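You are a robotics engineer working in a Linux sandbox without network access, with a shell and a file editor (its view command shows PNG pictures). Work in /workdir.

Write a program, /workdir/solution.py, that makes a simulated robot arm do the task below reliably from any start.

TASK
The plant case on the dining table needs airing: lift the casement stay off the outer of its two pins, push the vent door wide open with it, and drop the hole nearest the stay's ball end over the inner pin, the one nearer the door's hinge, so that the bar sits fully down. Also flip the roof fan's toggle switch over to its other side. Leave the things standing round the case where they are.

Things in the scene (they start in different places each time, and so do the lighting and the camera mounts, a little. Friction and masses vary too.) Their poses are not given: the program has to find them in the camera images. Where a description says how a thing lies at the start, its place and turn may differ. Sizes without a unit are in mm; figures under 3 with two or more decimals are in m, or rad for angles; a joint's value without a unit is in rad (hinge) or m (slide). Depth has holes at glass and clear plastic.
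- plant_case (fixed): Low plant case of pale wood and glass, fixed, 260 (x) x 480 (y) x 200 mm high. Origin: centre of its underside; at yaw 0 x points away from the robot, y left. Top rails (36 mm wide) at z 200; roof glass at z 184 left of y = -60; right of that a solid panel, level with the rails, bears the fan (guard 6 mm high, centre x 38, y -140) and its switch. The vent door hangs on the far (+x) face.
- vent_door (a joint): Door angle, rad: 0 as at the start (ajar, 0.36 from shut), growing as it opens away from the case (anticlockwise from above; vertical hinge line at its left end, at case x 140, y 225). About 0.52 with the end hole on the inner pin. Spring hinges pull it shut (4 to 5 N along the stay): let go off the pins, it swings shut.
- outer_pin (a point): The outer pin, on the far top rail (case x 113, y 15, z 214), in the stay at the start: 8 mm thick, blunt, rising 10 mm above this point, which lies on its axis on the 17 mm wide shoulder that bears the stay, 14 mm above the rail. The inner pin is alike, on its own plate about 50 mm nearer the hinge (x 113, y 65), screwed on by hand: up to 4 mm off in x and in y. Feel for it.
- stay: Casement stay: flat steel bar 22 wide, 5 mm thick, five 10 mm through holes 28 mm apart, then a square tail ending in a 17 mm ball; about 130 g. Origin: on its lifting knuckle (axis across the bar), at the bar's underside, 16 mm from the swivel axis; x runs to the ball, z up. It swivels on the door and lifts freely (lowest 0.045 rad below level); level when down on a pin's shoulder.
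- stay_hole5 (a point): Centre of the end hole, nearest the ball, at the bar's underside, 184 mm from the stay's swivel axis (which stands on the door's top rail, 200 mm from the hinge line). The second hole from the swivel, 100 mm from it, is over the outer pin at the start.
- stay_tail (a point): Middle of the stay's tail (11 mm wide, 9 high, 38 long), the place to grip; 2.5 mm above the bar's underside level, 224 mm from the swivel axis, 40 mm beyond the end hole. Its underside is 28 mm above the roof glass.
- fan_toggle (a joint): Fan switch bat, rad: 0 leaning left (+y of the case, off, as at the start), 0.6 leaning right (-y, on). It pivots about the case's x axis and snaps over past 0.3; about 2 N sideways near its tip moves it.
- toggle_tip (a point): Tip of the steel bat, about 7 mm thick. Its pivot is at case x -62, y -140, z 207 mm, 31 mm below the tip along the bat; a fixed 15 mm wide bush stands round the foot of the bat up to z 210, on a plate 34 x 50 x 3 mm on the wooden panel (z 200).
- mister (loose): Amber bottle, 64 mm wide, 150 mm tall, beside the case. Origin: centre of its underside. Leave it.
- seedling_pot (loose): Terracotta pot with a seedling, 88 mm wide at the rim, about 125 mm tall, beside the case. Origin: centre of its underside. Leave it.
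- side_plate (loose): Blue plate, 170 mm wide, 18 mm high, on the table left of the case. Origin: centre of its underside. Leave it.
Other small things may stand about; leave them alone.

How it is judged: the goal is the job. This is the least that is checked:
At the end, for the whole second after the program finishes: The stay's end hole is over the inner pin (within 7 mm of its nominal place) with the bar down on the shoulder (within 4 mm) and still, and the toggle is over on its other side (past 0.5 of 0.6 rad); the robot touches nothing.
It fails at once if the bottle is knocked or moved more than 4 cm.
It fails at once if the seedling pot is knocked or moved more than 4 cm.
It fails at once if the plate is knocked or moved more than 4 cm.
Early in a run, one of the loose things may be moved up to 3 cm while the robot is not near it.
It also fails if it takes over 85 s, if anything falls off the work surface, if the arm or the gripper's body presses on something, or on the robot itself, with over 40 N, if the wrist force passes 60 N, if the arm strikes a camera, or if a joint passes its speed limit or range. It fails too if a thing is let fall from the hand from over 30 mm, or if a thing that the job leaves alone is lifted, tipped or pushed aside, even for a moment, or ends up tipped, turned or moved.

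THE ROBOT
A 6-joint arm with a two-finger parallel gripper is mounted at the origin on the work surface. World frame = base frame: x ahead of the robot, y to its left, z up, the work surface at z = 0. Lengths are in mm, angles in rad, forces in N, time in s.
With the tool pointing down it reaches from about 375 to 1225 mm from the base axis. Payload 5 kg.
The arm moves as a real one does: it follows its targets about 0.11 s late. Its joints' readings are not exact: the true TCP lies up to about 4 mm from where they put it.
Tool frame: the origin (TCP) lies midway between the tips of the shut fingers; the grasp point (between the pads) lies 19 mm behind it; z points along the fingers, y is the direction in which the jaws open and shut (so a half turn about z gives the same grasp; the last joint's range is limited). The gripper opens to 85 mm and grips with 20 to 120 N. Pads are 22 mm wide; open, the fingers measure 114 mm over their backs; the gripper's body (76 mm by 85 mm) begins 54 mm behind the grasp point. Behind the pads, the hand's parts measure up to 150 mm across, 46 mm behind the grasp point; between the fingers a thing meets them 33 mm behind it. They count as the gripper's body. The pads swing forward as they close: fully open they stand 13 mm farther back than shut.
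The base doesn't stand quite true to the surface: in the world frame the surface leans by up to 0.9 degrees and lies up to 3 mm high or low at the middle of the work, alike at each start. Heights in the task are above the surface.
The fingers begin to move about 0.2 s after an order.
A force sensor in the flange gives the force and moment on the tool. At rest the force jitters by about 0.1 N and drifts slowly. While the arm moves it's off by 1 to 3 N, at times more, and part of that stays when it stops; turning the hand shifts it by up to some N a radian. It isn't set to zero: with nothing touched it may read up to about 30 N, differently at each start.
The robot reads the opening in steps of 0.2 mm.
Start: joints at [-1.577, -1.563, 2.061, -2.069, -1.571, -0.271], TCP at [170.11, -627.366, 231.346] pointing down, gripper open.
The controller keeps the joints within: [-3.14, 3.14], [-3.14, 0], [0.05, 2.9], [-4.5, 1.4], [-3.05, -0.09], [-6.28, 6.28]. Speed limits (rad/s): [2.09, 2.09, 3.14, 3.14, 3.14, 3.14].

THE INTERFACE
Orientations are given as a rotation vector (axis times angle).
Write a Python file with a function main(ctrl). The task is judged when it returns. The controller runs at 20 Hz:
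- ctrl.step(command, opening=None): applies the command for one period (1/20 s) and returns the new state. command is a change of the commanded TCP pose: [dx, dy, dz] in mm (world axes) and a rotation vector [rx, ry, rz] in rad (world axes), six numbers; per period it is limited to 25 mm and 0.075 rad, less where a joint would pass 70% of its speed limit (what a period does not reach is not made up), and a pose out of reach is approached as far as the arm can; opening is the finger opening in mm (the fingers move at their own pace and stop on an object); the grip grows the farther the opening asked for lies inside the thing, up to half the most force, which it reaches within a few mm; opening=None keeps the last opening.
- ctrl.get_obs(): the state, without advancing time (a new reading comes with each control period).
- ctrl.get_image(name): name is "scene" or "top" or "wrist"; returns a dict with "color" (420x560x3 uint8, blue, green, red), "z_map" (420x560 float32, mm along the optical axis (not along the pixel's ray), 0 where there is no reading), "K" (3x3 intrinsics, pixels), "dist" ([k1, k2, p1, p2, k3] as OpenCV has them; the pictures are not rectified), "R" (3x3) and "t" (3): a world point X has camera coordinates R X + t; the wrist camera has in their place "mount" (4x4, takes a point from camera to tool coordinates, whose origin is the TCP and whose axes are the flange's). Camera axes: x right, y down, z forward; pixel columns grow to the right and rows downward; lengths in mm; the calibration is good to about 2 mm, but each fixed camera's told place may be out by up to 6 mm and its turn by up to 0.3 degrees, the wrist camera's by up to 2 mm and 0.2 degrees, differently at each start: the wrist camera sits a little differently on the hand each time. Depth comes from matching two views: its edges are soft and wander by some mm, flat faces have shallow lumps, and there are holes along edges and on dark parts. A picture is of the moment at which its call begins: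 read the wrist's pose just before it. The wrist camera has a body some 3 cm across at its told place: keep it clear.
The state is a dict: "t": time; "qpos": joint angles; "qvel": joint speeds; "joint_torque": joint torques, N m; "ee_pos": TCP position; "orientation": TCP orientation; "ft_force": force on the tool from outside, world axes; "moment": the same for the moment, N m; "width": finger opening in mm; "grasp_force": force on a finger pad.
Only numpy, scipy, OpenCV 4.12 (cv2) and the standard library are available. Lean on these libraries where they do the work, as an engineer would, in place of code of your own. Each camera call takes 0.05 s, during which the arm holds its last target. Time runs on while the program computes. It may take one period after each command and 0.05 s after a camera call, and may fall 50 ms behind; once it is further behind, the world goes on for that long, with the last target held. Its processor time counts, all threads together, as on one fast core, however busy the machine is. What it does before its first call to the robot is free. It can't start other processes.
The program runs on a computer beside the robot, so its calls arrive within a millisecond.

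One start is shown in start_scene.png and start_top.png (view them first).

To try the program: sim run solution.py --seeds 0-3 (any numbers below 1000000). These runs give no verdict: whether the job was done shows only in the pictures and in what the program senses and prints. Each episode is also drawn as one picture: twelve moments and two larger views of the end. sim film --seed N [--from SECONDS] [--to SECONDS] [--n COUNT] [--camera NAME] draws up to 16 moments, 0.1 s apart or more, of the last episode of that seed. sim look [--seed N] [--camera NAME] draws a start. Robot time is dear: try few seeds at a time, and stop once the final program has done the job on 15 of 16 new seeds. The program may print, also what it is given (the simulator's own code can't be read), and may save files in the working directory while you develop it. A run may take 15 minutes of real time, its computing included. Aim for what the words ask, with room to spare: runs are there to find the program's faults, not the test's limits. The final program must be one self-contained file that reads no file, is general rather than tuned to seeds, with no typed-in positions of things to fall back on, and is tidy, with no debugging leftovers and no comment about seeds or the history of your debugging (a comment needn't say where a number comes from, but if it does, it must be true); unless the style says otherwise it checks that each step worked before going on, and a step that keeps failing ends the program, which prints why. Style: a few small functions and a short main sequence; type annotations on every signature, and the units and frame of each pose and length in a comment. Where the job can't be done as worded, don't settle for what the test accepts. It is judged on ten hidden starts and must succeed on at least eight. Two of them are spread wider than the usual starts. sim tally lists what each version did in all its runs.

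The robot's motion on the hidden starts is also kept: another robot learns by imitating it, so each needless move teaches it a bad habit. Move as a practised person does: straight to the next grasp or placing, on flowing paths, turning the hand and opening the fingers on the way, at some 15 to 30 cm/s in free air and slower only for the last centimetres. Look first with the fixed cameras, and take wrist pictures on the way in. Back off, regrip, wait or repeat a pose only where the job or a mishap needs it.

```bash
cd /workdir; ls -la; sim --help; nproc; python3 -V
```

View /workdir/start_scene.png

View /workdir/start_top.png

```text
total 696
drwxr-xr-x  3 agent agent   4096 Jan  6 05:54 .
drwxr-xr-x 23 root  root    4096 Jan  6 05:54 ..
drwxr-xr-x  2 agent agent   4096 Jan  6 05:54 pics
-rw-r--r--  1 agent agent 363328 Jan  1  1970 start_scene.png
-rw-r--r--  1 agent agent 331801 Jan  1  1970 start_top.png
usage: sim [-h] {run,look,film,tally} ...

positional arguments:
  {run,look,film,tally}

options:
  -h, --help            show this help message and exit
4
Python 3.13.15
```

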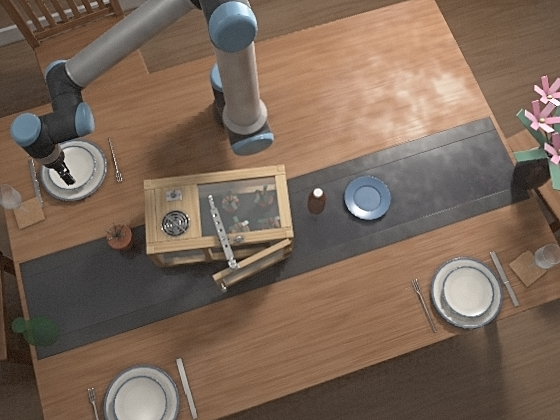

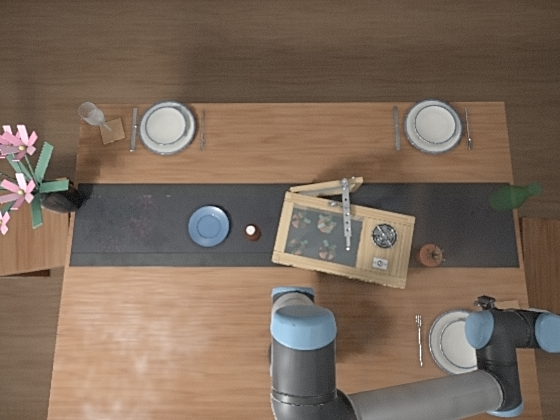

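```bash
cd /workdir; for c in run look film tally; do sim $c --help; done; ls pics; python3 -c "import numpy,scipy,cv2;print(numpy.__version__,scipy.__version__,cv2.__version__)"; python3 -c "import matplotlib"
```

```text
usage: sim run [-h] [--seeds SEEDS] [--film] program

positional arguments:
  program

options:
  -h, --help     show this help message and exit
  --seeds SEEDS
  --film
usage: sim look [-h] [--seed SEED] [--camera CAMERA]

options:
  -h, --help       show this help message and exit
  --seed SEED
  --camera CAMERA
usage: sim film [-h] [--seed SEED] [--from START] [--to STOP] [--n N]
                [--camera CAMERA]

options:
  -h, --help       show this help message and exit
  --seed SEED
  --from START
  --to STOP
  --n N
  --camera CAMERA
usage: sim tally [-h] [program]

positional arguments:
  program

options:
  -h, --help  show this help message and exit
2.3.5 1.16.1 4.12.0
Traceback (most recent call last):
  File "<string>", line 1, in <module>
    import matplotlib
ModuleNotFoundError: No module named 'matplotlib'
```

```bash
cd /workdir; mkdir -p d; cat > grab.py <<'E'
import pickle, numpy as np, time
def main(ctrl):
    o=ctrl.get_obs()
    d={n:ctrl.get_image(n) for n in ("scene","top","wrist")}
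    d['obs']=o
    print(o)
    for n in ("scene","top","wrist"):
        print(n,{k:v for k,v in d[n].items() if k not in('color','z_map')})
    pickle.dump(d,open('/workdir/d/g%d.pkl'%(time.time()*1000%1e9),'wb'))
E
sim run grab.py --seeds 0-5; ls d pics
```

```text
seed 0: ran (1.45 s)
  peaks (forces smoothed over 0.04 s; joint_speed as a share of its limit): {'wrist_N': 0.03, 'joint_speed': 0.0}
  printed:
    {'t': 0.0, 'qpos': array([-1.57700203, -1.56330092,  2.06120371, -2.06879931, -1.57079937,
           -0.2710052 ]), 'qvel': array([ 2.18866669e-03, -9.55428189e-04, -4.04829622e-03, -1.40009925e-03,
           -4.01609024e-03, -2.87915373e-05]), 'joint_torque': array([-1.24547987e-01, -4.23675006e+01, -4.13018641e+01, -4.12529921e+00,
           -1.18180018e-02,  9.10255569e-03]), 'ee_pos': array([ 170.10918079, -627.36407079,  231.34433503]), 'orientation': array([ 2.49519408e+00, -1.90868986e+00,  9.10233890e-05]), 'ft_force': array([  6.55478923,  12.33183172, -20.63881891]), 'moment': array([ 0.42078395, -0.02314781,  0.12041468]), 'grasp_force': 0.0, 'width': 85.47}
    scene {'K': array([[568.80977124,   0.        , 283.92594349],
           [  0.        , 568.80977124, 217.06788866],
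           [  0.        ,   0.        ,   1.        ]]), 'dist': array([-0.04638323,  0.        ,  0.        ,  0.        ,  0.        ]), 'R': array([[ 0.30050344,  0.95377887,  0.00188393],
           [ 0.90878359, -0.28572629, -0.30409351],
           [-0.28949968,  0.09309323, -0.95264032]]), 't': array([-199.45128049, -425.86596721, 2242.28471581])}
    top {'K': array([[350.94076858,   0.        , 280.06723952],
           [  0.        , 350.94076858, 208.87629914],
           [  0.        ,   0.        ,   1.        ]]), 'dist': array([0.00957647, 0.        , 0.        , 0.        , 0.        ]), 'R': array([[-0.00730867, -0.9999629 ,  0.00455893],
           [-0.98078762,  0.00627959, -0.19497747],
           [ 0.1949416 , -0.00589637, -0.98079713]]), 't': array([  25.50655423,  568.20794243, 1354.38945979])}
    wrist {'K': array([[444.03169117,   0.        , 275.04117049],
           [  0.        , 444.03169117, 204.34844297],
           [  0.        ,   0.        ,   1.        ]]), 'dist': array([-0.00402556,  0.        ,  0.        ,  0.        ,  0.        ]), 'mount': array([[-8.25227293e-04, -9.52908491e-01, -3.03256865e-01,
             7.71701804e+01],
           [ 9.99999594e-01, -6.76368825e-04, -5.95895369e-04,
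            -1.45714935e+01],
           [ 3.62720268e-04, -3.03257234e-01,  9.52908662e-01,
            -1.43868670e+02],
           [ 0.00000000e+00,  0.00000000e+00,  0.00000000e+00,
             1.00000000e+00]])}
seed 1: ran (1.45 s)
  peaks (forces smoothed over 0.04 s; joint_speed as a share of its limit): {'wrist_N': 0.03, 'joint_speed': 0.0}
  printed:
    {'t': 0.0, 'qpos': array([-1.57699961, -1.5632987 ,  2.06120033, -2.06880172, -1.57079869,
           -0.27099881]), 'qvel': array([-4.04865244e-04,  8.72830949e-04, -3.49514056e-03,  4.71804976e-06,
            3.20089959e-03,  3.24365017e-03]), 'joint_torque': array([-1.19626545e-01, -4.23972605e+01, -4.12906317e+01, -4.12192887e+00,
            1.32605684e-02,  2.11587412e-02]), 'ee_pos': array([ 170.11087921, -627.36636759,  231.34533263]), 'orientation': array([ 2.49518835e+00, -1.90869335e+00,  9.52532667e-05]), 'ft_force': array([  1.76279407, -11.94628676,  -5.32712473]), 'moment': array([ 0.03273909, -0.00723361,  0.03590041]), 'grasp_force': 0.0, 'width': 85.47}
    scene {'K': array([[568.80977124,   0.        , 283.92594349],
           [  0.        , 568.80977124, 217.06788866],
           [  0.        ,   0.        ,   1.        ]]), 'dist': array([-0.04638323,  0.        ,  0.        ,  0.        ,  0.        ]), 'R': array([[ 0.34151908,  0.93986596,  0.00408649],
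           [ 0.89344377, -0.32329482, -0.31183119],
           [-0.29175838,  0.11014734, -0.95012873]]), 't': array([-231.40710899, -420.3949636 , 2208.99135942])}
    top {'K': array([[350.94076858,   0.        , 280.06723952],
           [  0.        , 350.94076858, 208.87629914],
           [  0.        ,   0.        ,   1.        ]]), 'dist': array([0.00957647, 0.        , 0.        , 0.        , 0.        ]), 'R': array([[-0.01978043, -0.99980235, -0.0020005 ],
           [-0.97921029,  0.01977698, -0.20188133],
           [ 0.20188099, -0.00203439, -0.97940795]]), 't': array([  48.93588528,  564.02259125, 1374.30643341])}
    wrist {'K': array([[444.03169117,   0.        , 275.04117049],
           [  0.        , 444.03169117, 204.34844297],
           [  0.        ,   0.        ,   1.        ]]), 'dist': array([-0.00402556,  0.        ,  0.        ,  0.        ,  0.        ]), 'mount': array([[-8.25227293e-04, -9.52908491e-01, -3.03256865e-01,
             7.71698937e+01],
           [ 9.99999594e-01, -6.76368825e-04, -5.95895369e-04,
            -1.45690040e+01],
           [ 3.62720268e-04, -3.03257234e-01,  9.52908662e-01,
            -1.43868114e+02],
           [ 0.00000000e+00,  0.00000000e+00,  0.00000000e+00,
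             1.00000000e+00]])}
seed 2: ran (1.45 s)
  peaks (forces smoothed over 0.04 s; joint_speed as a share of its limit): {'wrist_N': 0.03, 'joint_speed': 0.0}
  printed:
    {'t': 0.0, 'qpos': array([-1.57699636, -1.56329862,  2.06120189, -2.06879954, -1.57080132,
           -0.27099687]), 'qvel': array([-0.00087256, -0.00146877,  0.00209249,  0.00151398,  0.00138363,
           -0.00278652]), 'joint_torque': array([-1.24466458e-01, -4.24172655e+01, -4.13027510e+01, -4.12575164e+00,
           -9.75871472e-03, -1.63231728e-02]), 'ee_pos': array([ 170.11216775, -627.36430571,  231.34405197]), 'orientation': array([ 2.49519077e+00, -1.90869259e+00,  8.83399524e-05]), 'ft_force': array([ -0.49246701,  -4.39607182, -17.76223846]), 'moment': array([ 0.08134011, -0.27172467,  0.06582824]), 'grasp_force': 0.0, 'width': 85.47}
    scene {'K': array([[568.80977124,   0.        , 283.92594349],
           [  0.        , 568.80977124, 217.06788866],
           [  0.        ,   0.        ,   1.        ]]), 'dist': array([-0.04638323,  0.        ,  0.        ,  0.        ,  0.        ]), 'R': array([[ 0.29448593,  0.95564118, -0.0052884 ],
           [ 0.91039061, -0.28221605, -0.3025608 ],
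           [-0.29063203,  0.08428539, -0.95311542]]), 't': array([-189.82347187, -450.42007345, 2234.89392572])}
    top {'K': array([[350.94076858,   0.        , 280.06723952],
           [  0.        , 350.94076858, 208.87629914],
           [  0.        ,   0.        ,   1.        ]]), 'dist': array([0.00957647, 0.        , 0.        , 0.        , 0.        ]), 'R': array([[ 0.0142038 , -0.9995035 ,  0.02812476],
           [-0.97999464, -0.0194999 , -0.19806631],
           [ 0.1985164 , -0.02474882, -0.97978505]]), 't': array([  12.22173895,  572.81661638, 1380.07690161])}
    wrist {'K': array([[444.03169117,   0.        , 275.04117049],
           [  0.        , 444.03169117, 204.34844297],
           [  0.        ,   0.        ,   1.        ]]), 'dist': array([-0.00402556,  0.        ,  0.        ,  0.        ,  0.        ]), 'mount': array([[-8.25227293e-04, -9.52908491e-01, -3.03256865e-01,
             7.71716182e+01],
           [ 9.99999594e-01, -6.76368825e-04, -5.95895369e-04,
            -1.45648847e+01],
           [ 3.62720268e-04, -3.03257234e-01,  9.52908662e-01,
            -1.43867954e+02],
           [ 0.00000000e+00,  0.00000000e+00,  0.00000000e+00,
             1.00000000e+00]])}
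seed 3: ran (1.45 s)
  peaks (forces smoothed over 0.04 s; joint_speed as a share of its limit): {'wrist_N': 0.03, 'joint_speed': 0.0}
  printed:
    {'t': 0.0, 'qpos': array([-1.5769987 , -1.56329905,  2.06119947, -2.06879981, -1.57079543,
           -0.27100008]), 'qvel': array([-0.0014902 ,  0.00208558,  0.00011795,  0.00226055, -0.00162979,
           -0.00190578]), 'joint_torque': array([-1.43461219e-01, -4.24508758e+01, -4.13078639e+01, -4.10029035e+00,
            9.50700686e-04, -3.22992489e-03]), 'ee_pos': array([ 170.11239407, -627.36613201,  231.34585911]), 'orientation': array([ 2.49519244e+00, -1.90869215e+00,  9.86757801e-05]), 'ft_force': array([5.8784561 , 0.11359919, 0.81702562]), 'moment': array([-0.00977277, -0.07496463,  0.0517663 ]), 'grasp_force': 0.0, 'width': 85.47}
    scene {'K': array([[568.80977124,   0.        , 283.92594349],
           [  0.        , 568.80977124, 217.06788866],
           [  0.        ,   0.        ,   1.        ]]), 'dist': array([-0.04638323,  0.        ,  0.        ,  0.        ,  0.        ]), 'R': array([[ 0.30416841,  0.95260807, -0.00440903],
           [ 0.9074206 , -0.29114253, -0.30302456],
           [-0.2899473 ,  0.08816965, -0.95297255]]), 't': array([-187.83423582, -450.76168172, 2236.76041073])}
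    top {'K': array([[350.94076858,   0.        , 280.06723952],
           [  0.        , 350.94076858, 208.87629914],
           [  0.        ,   0.        ,   1.        ]]), 'dist': array([0.00957647, 0.        , 0.        , 0.        , 0.        ]), 'R': array([[ 0.0231301 , -0.99973182, -0.00113462],
           [-0.98482307, -0.02258987, -0.17208492],
           [ 0.17201314,  0.00509774, -0.98508147]]), 't': array([  35.45411708,  548.93769253, 1392.60818775])}
    wrist {'K': array([[444.03169117,   0.        , 275.04117049],
           [  0.        , 444.03169117, 204.34844297],
           [  0.        ,   0.        ,   1.        ]]), 'dist': array([-0.00402556,  0.        ,  0.        ,  0.        ,  0.        ]), 'mount': array([[-8.25227293e-04, -9.52908491e-01, -3.03256865e-01,
             7.71700077e+01],
           [ 9.99999594e-01, -6.76368825e-04, -5.95895369e-04,
            -1.45695204e+01],
           [ 3.62720268e-04, -3.03257234e-01,  9.52908662e-01,
            -1.43868249e+02],
           [ 0.00000000e+00,  0.00000000e+00,  0.00000000e+00,
             1.00000000e+00]])}
seed 4: ran (1.45 s)
  peaks (forces smoothed over 0.04 s; joint_speed as a share of its limit): {'wrist_N': 0.03, 'joint_speed': 0.0}
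  printed:
    {'t': 0.0, 'qpos': array([-1.57699904, -1.5632986 ,  2.06120121, -2.06879787, -1.57079818,
           -0.27100025]), 'qvel': array([-9.66810885e-05,  1.09980623e-03, -1.35925513e-03, -1.51327771e-03,
           -2.61991220e-03,  8.63340050e-04]), 'joint_torque': array([-1.28424342e-01, -4.24348741e+01, -4.13079655e+01, -4.11675176e+00,
           -3.00549261e-02, -1.23944502e-02]), 'ee_pos': array([ 170.11139294, -627.36467076,  231.34426484]), 'orientation': array([ 2.49519357e+00, -1.90869336e+00,  9.13229656e-05]), 'ft_force': array([-14.78578913,  -1.36149474,  -4.40071965]), 'moment': array([-0.0729327 ,  0.40918867,  0.12769452]), 'grasp_force': 0.0, 'width': 85.47}
    scene {'K': array([[568.80977124,   0.        , 283.92594349],
           [  0.        , 568.80977124, 217.06788866],
           [  0.        ,   0.        ,   1.        ]]), 'dist': array([-0.04638323,  0.        ,  0.        ,  0.        ,  0.        ]), 'R': array([[ 0.30336495,  0.95286313, -0.00464405],
           [ 0.90296942, -0.28902993, -0.31797471],
           [-0.30432865,  0.09226895, -0.94808782]]), 't': array([-209.5971569 , -406.37724487, 2240.17507807])}
    top {'K': array([[350.94076858,   0.        , 280.06723952],
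           [  0.        , 350.94076858, 208.87629914],
           [  0.        ,   0.        ,   1.        ]]), 'dist': array([0.00957647, 0.        , 0.        , 0.        , 0.        ]), 'R': array([[ 0.08451775, -0.9963949 ,  0.00734564],
           [-0.97556123, -0.08424665, -0.20293541],
           [ 0.20282265,  0.00998553, -0.97916457]]), 't': array([  -6.77166283,  569.38034115, 1376.49252514])}
    wrist {'K': array([[444.03169117,   0.        , 275.04117049],
           [  0.        , 444.03169117, 204.34844297],
           [  0.        ,   0.        ,   1.        ]]), 'dist': array([-0.00402556,  0.        ,  0.        ,  0.        ,  0.        ]), 'mount': array([[-8.25227293e-04, -9.52908491e-01, -3.03256865e-01,
             7.71695103e+01],
           [ 9.99999594e-01, -6.76368825e-04, -5.95895369e-04,
            -1.45693243e+01],
           [ 3.62720268e-04, -3.03257234e-01,  9.52908662e-01,
            -1.43868039e+02],
           [ 0.00000000e+00,  0.00000000e+00,  0.00000000e+00,
             1.00000000e+00]])}
seed 5: ran (1.45 s)
  peaks (forces smoothed over 0.04 s; joint_speed as a share of its limit): {'wrist_N': 0.03, 'joint_speed': 0.0}
  printed:
    {'t': 0.0, 'qpos': array([-1.57699852, -1.56330116,  2.06120058, -2.0688035 , -1.57079773,
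           -0.27100329]), 'qvel': array([ 1.33232788e-03,  4.16985120e-03, -2.12093864e-03, -3.18660666e-03,
            2.67004214e-04, -8.77598913e-05]), 'joint_torque': array([-1.26179503e-01, -4.24764689e+01, -4.13306969e+01, -4.10629155e+00,
           -3.61460840e-02,  1.05904614e-02]), 'ee_pos': array([ 170.11184201, -627.36643893,  231.34693712]), 'orientation': array([ 2.49519159e+00, -1.90868481e+00,  1.00247264e-04]), 'ft_force': array([  2.71107514, -14.46436671,  -2.86830799]), 'moment': array([-0.98316294, -0.09365825, -0.46313673]), 'grasp_force': 0.0, 'width': 85.47}
    scene {'K': array([[568.80977124,   0.        , 283.92594349],
           [  0.        , 568.80977124, 217.06788866],
           [  0.        ,   0.        ,   1.        ]]), 'dist': array([-0.04638323,  0.        ,  0.        ,  0.        ,  0.        ]), 'R': array([[ 0.30143365,  0.95348125,  0.00335445],
           [ 0.90986462, -0.28658918, -0.30002169],
           [-0.28510371,  0.09348873, -0.95392648]]), 't': array([-193.66814993, -448.90775236, 2229.67877353])}
    top {'K': array([[350.94076858,   0.        , 280.06723952],
           [  0.        , 350.94076858, 208.87629914],
           [  0.        ,   0.        ,   1.        ]]), 'dist': array([0.00957647, 0.        , 0.        , 0.        , 0.        ]), 'R': array([[-0.01611826, -0.99972113,  0.01725895],
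           [-0.98136387,  0.01251195, -0.19175088],
           [ 0.19148146, -0.020028  , -0.98129187]]), 't': array([  31.928927  ,  558.08385629, 1370.22413019])}
    wrist {'K': array([[444.03169117,   0.        , 275.04117049],
           [  0.        , 444.03169117, 204.34844297],
           [  0.        ,   0.        ,   1.        ]]), 'dist': array([-0.00402556,  0.        ,  0.        ,  0.        ,  0.        ]), 'mount': array([[-8.25227293e-04, -9.52908491e-01, -3.03256865e-01,
             7.71717082e+01],
           [ 9.99999594e-01, -6.76368825e-04, -5.95895369e-04,
            -1.45664424e+01],
           [ 3.62720268e-04, -3.03257234e-01,  9.52908662e-01,
            -1.43868276e+02],
           [ 0.00000000e+00,  0.00000000e+00,  0.00000000e+00,
             1.00000000e+00]])}
6 run
d:
g214897552.pkl
g214897987.pkl
g214898080.pkl
g214898342.pkl
g214915671.pkl
g214916535.pkl

pics:
```

```bash
cd /workdir; cat > vis.py <<'E'
import pickle,glob,numpy as np,cv2
def cloud(im,R=None,t=None):
    if R is None: R,t=im['R'],im['t']
    v,u=np.mgrid[:420,:560]
    n=cv2.undistortPoints(np.stack([u,v],-1).reshape(-1,1,2).astype(float),im['K'],im['dist']).reshape(420,560,2)
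    z=im['z_map'][...,None]
    return (np.concatenate([n*z,z],-1)-t)@R
def ortho(im,z,x0,x1,y0,y1,s,R=None,t=None,src=None):
    if R is None: R,t=im['R'],im['t']
    X,Y=np.meshgrid(np.arange(x1,x0,-s),np.arange(y1,y0,-s),indexing='ij')
    P=np.stack([X,Y,np.full_like(X,z)],-1).reshape(-1,3).astype(float)
    uv=cv2.projectPoints(P,cv2.Rodrigues(R)[0],t,im['K'],im['dist'])[0].reshape(*X.shape,2).astype(np.float32)
    return cv2.remap(im['color'] if src is None else src,uv[...,0],uv[...,1],cv2.INTER_CUBIC if src is None else cv2.INTER_NEAREST)
if __name__=='__main__':
  rows=[]
  for f in sorted(glob.glob('d/g*.pkl'))[:4]:
    d=pickle.load(open(f,'rb'));r=[]
    for n in('scene','top'):
        im=d[n];P=cloud(im)
        h=cv2.applyColorMap(np.clip((P[...,2]-150)*255/100,0,255).astype(np.uint8),cv2.COLORMAP_JET);h[im['z_map']==0]=0
        r+=[ortho(im,205,300,900,-550,250,1.7),ortho(im,205,300,900,-550,250,1.7,src=h)]
    rows.append(np.hstack(r))
  cv2.imwrite('o.png',np.vstack(rows))
E
python3 vis.py
```

View /workdir/o.png

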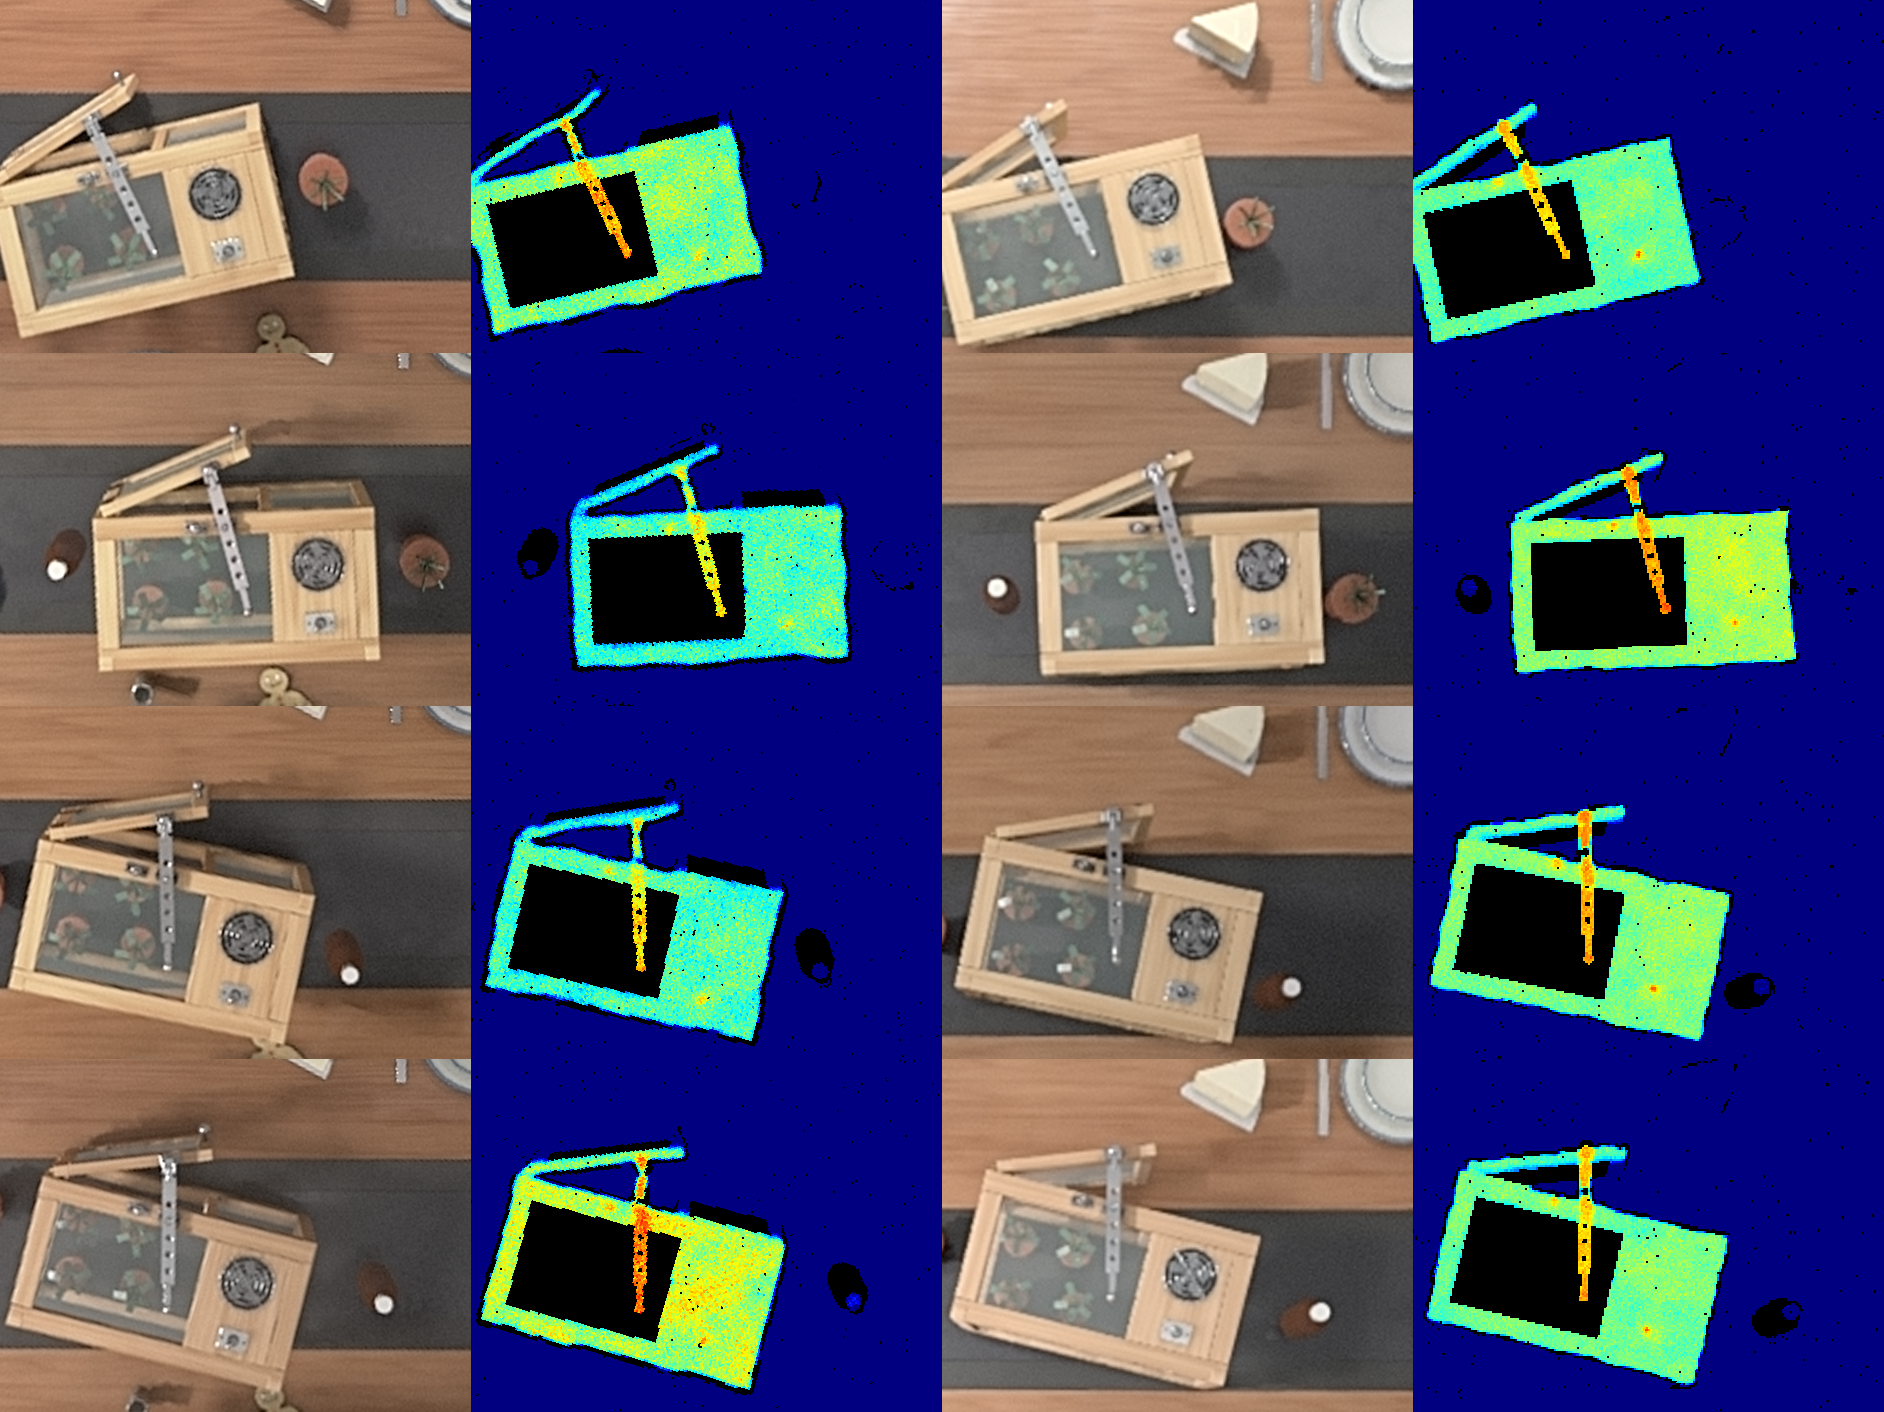

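```bash
cd /workdir; cat > base.py <<'E'
import numpy as np, cv2, pickle, time
from scipy.spatial.transform import Rotation as Rot
from scipy.interpolate import BSpline
def cloud(im,R,t,step=1):
    v,u=np.mgrid[:420:step,:560:step]
    z=im['z_map'][::step,::step]; ok=z>0
    n=cv2.undistortPoints(np.stack([u[ok],v[ok]],-1)[:,None].astype(float),im['K'],im['dist'])[:,0]
    z=z[ok][:,None]
    return (np.hstack([n*z,z])-t)@R
def find_case(im):
    P=cloud(im,im['R'],im['t'])
    P=P[(abs(P[:,2]-203)<18)&(P[:,0]>200)&(P[:,0]<1100)&(abs(P[:,1])<650)]
    s=5.;g=np.zeros((200,280),np.uint8)
    g[((P[:,0]-150)/s).astype(int),((P[:,1]+700)/s).astype(int)]=1
    g=cv2.morphologyEx(g,cv2.MORPH_CLOSE,np.ones((2,2)),anchor=(0,0)) if 0 else g
    g=g.astype(np.float32)*2-1
    X,Y=np.mgrid[-60:61,-60:61]*s
    best=(-1e9,)
    for yaw in np.arange(-.8,.8,.02):
        x=X*np.cos(yaw)+Y*np.sin(yaw);y=-X*np.sin(yaw)+Y*np.cos(yaw)
        T=((abs(x)<130)&(abs(y)<240)&~((abs(x)<94)&(y>-60)&(y<204))).astype(np.float32)
        T[(T==0)&(abs(x)<150)&(abs(y)<260)]=-1
        r=cv2.matchTemplate(g,T,cv2.TM_CCORR);_,m,_,l=cv2.minMaxLoc(r)
        if m>best[0]:best=(m,150+(l[1]+60.5)*s,-700+(l[0]+60.5)*s,yaw)
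    return best
def down(yaw,pitch=0): return Rot.from_euler('z',yaw)*Rot.from_euler('y',pitch)*Rot.from_euler('x',np.pi)
class Arm:
    def __init__(s,c):
        s.c=c;o=c.get_obs();s.p=o['ee_pos'].copy();s.R=Rot.from_rotvec(o['orientation']);s.log=[]
    def step(s,p,R,op=None):
        o=s.c.step(np.r_[p-s.p,(R*s.R.inv()).as_rotvec()],op);s.p=np.array(p,float);s.R=R;s.log.append((s.p,o));return o
    def move(s,pts,R,T,op=None):
        pts=np.array([s.p]+list(pts));k=len(pts)-1
        b=BSpline([0]*(k+1)+[1]*(k+1),pts,k);R0=s.R;rv=(R*R0.inv()).as_rotvec();n=int(T*20)
        for i in range(1,n+1):
            u=i/n;u=u*u*(3-2*u);s.step(b(u),Rot.from_rotvec(rv*u)*R0,op)
    def wait(s,n,op=None):
        for i in range(n):o=s.step(s.p,s.R,op)
        return o
    def shot(s):
        o=s.c.get_obs();im=s.c.get_image('wrist');im['obs']=o;return im
E
cat > ex1.py <<'E'
import sys;sys.path.insert(0,'/workdir')
exec(open('/workdir/base.py').read())
def main(c):
    top=c.get_image('top');_,x,y,yaw=find_case(top);print(_,x,y,yaw,c.get_obs()['t'])
    a=Arm(c);W=lambda *p:np.array([x,y,0])+Rot.from_euler('z',yaw).apply(p)
    S=[];R=down(yaw+.23)
    a.move([a.p+[30,30,130],W(-62,-140,310)],R,3.5,36);S.append(a.shot());a.wait(8);S.append(a.shot())
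    for z in (330,280,245):
        a.move([W(-7.6,-13.2,z)],R,1.2);S.append(a.shot());a.wait(8);S.append(a.shot())
    a.move([W(60,58,255)],R,1.2);a.wait(8);S.append(a.shot())
    a.wait(20,11);S.append(a.shot())
    print(a.p,a.log[-1][1])
    pickle.dump(dict(S=S,case=(x,y,yaw),log=a.log,top=top),open('/workdir/d/e%d.pkl'%x,'wb'))
E
sim run ex1.py --seeds 0-2; ls d pics
```

```text
seed 0: ran (13.21 s, 0.06 s of it while the program computed)
  peaks (forces smoothed over 0.04 s; joint_speed as a share of its limit): {'wrist_N': 0.7, 'joint_speed': 0.27}
  printed:
    5499.0 532.5 -27.5 -0.23999999999999955 0.1083
    [604.56703082  14.57544496 255.        ] {'t': 11.8583, 'qpos': array([-0.26775113, -1.66209213,  2.1084621 , -2.0171714 , -1.57079384,
           -0.25774829]), 'qvel': array([ 0.00042194,  0.00091956, -0.0034449 , -0.0010367 , -0.00325614,
           -0.00277315]), 'joint_torque': array([ 2.88755225e-01, -3.41347378e+01, -4.22528751e+01, -4.07040922e+00,
            2.60943738e-02,  1.80524421e-03]), 'ee_pos': array([604.56580736,  14.57405654, 255.00043951]), 'orientation': array([-3.14155228e+00,  1.57123459e-02, -8.74685986e-06]), 'ft_force': array([ -0.05500646,   9.63963714, -20.66767836]), 'moment': array([0.13337204, 0.04947855, 0.02587939]), 'grasp_force': 0.0, 'width': 11.1}
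seed 1: ran (13.22 s, 0.07 s of it while the program computed)
  peaks (forces smoothed over 0.04 s; joint_speed as a share of its limit): {'wrist_N': 0.74, 'joint_speed': 0.29}
  printed:
    5325.0 497.5 17.5 0.22000000000000086 0.125
    [543.39652882  87.19582945 255.        ] {'t': 11.875, 'qpos': array([-0.16258263, -1.76287531,  2.19238204, -2.00030775, -1.57079281,
           -0.61257215]), 'qvel': array([ 0.00215076,  0.00084249,  0.00178059, -0.00198172, -0.00023565,
            0.00113417]), 'joint_torque': array([ 2.56050046e-01, -2.47437338e+01, -4.25754872e+01, -4.13049000e+00,
            1.31263899e-02,  3.76626501e-02]), 'ee_pos': array([543.39610666,  87.19280444, 254.99999438]), 'orientation': array([-3.06240823e+00, -7.00892935e-01, -8.91887716e-06]), 'ft_force': array([ 2.3681449 , -5.97580432, -5.52169708]), 'moment': array([-0.05050644,  0.07686343, -0.10389883]), 'grasp_force': 0.0, 'width': 11.1}
seed 2: ran (13.21 s, 0.06 s of it while the program computed)
  peaks (forces smoothed over 0.04 s; joint_speed as a share of its limit): {'wrist_N': 0.7, 'joint_speed': 0.25}
  printed:
    5401.0 507.5 -32.5 -0.1999999999999995 0.1083
    [577.82681586  12.42370167 255.        ] {'t': 11.8583, 'qpos': array([-0.28430098, -1.71079197,  2.15049061, -2.01048561, -1.57079889,
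           -0.31429631]), 'qvel': array([0.00329487, 0.00027379, 0.0004847 , 0.00144543, 0.00357254,
           0.00370993]), 'joint_torque': array([ 2.62502545e-01, -2.95527790e+01, -4.23820312e+01, -4.11425104e+00,
            1.95732806e-02, -2.88681022e-03]), 'ee_pos': array([577.82677841,  12.42539521, 254.99591859]), 'orientation': array([-3.14123903e+00, -4.71147866e-02,  1.52324501e-05]), 'ft_force': array([ -1.09103239,  -3.48976646, -17.8577468 ]), 'moment': array([ 0.29843896, -0.03396309, -0.01829219]), 'grasp_force': 0.0, 'width': 11.1}
seed 0 drawn, picture: /workdir/pics/film_9_0.png
seed 1 drawn, picture: /workdir/pics/film_9_1.png
seed 2 drawn, picture: /workdir/pics/film_9_2.png
3 run
d:
e497.pkl
e507.pkl
e532.pkl
g214897552.pkl
g214897987.pkl
g214898080.pkl
g214898342.pkl
g214915671.pkl
g214916535.pkl

pics:
film_9_0.png
film_9_1.png
film_9_2.png
```

```bash
cd /workdir; cat > v2.py <<'E'
from vis import *
from scipy.spatial.transform import Rotation as Rot
import sys
def ext(im):
    o=im['obs'];T=np.eye(4);T[:3,:3]=Rot.from_rotvec(o['orientation']).as_matrix();T[:3,3]=o['ee_pos']
    M=np.linalg.inv(T@im['mount']);return M[:3,:3],M[:3,3]
if __name__=='__main__':
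  d=pickle.load(open(sys.argv[1],'rb'));S=d['S'];r=[]
  for i in (1,3,5,7,8,9):
    im=S[i];P=cloud(im,*ext(im))
    h=cv2.applyColorMap(np.clip((P[...,2]-185)*255/55,0,255).astype(np.uint8),cv2.COLORMAP_JET);h[im['z_map']==0]=0
    r.append(np.vstack([im['color'],h]))
  cv2.imwrite('o.png',np.vstack([np.hstack(r[:3]),np.hstack(r[3:])]))
E
python3 v2.py d/e532.pkl
```

View /workdir/o.png

View /workdir/pics/film_9_0.png

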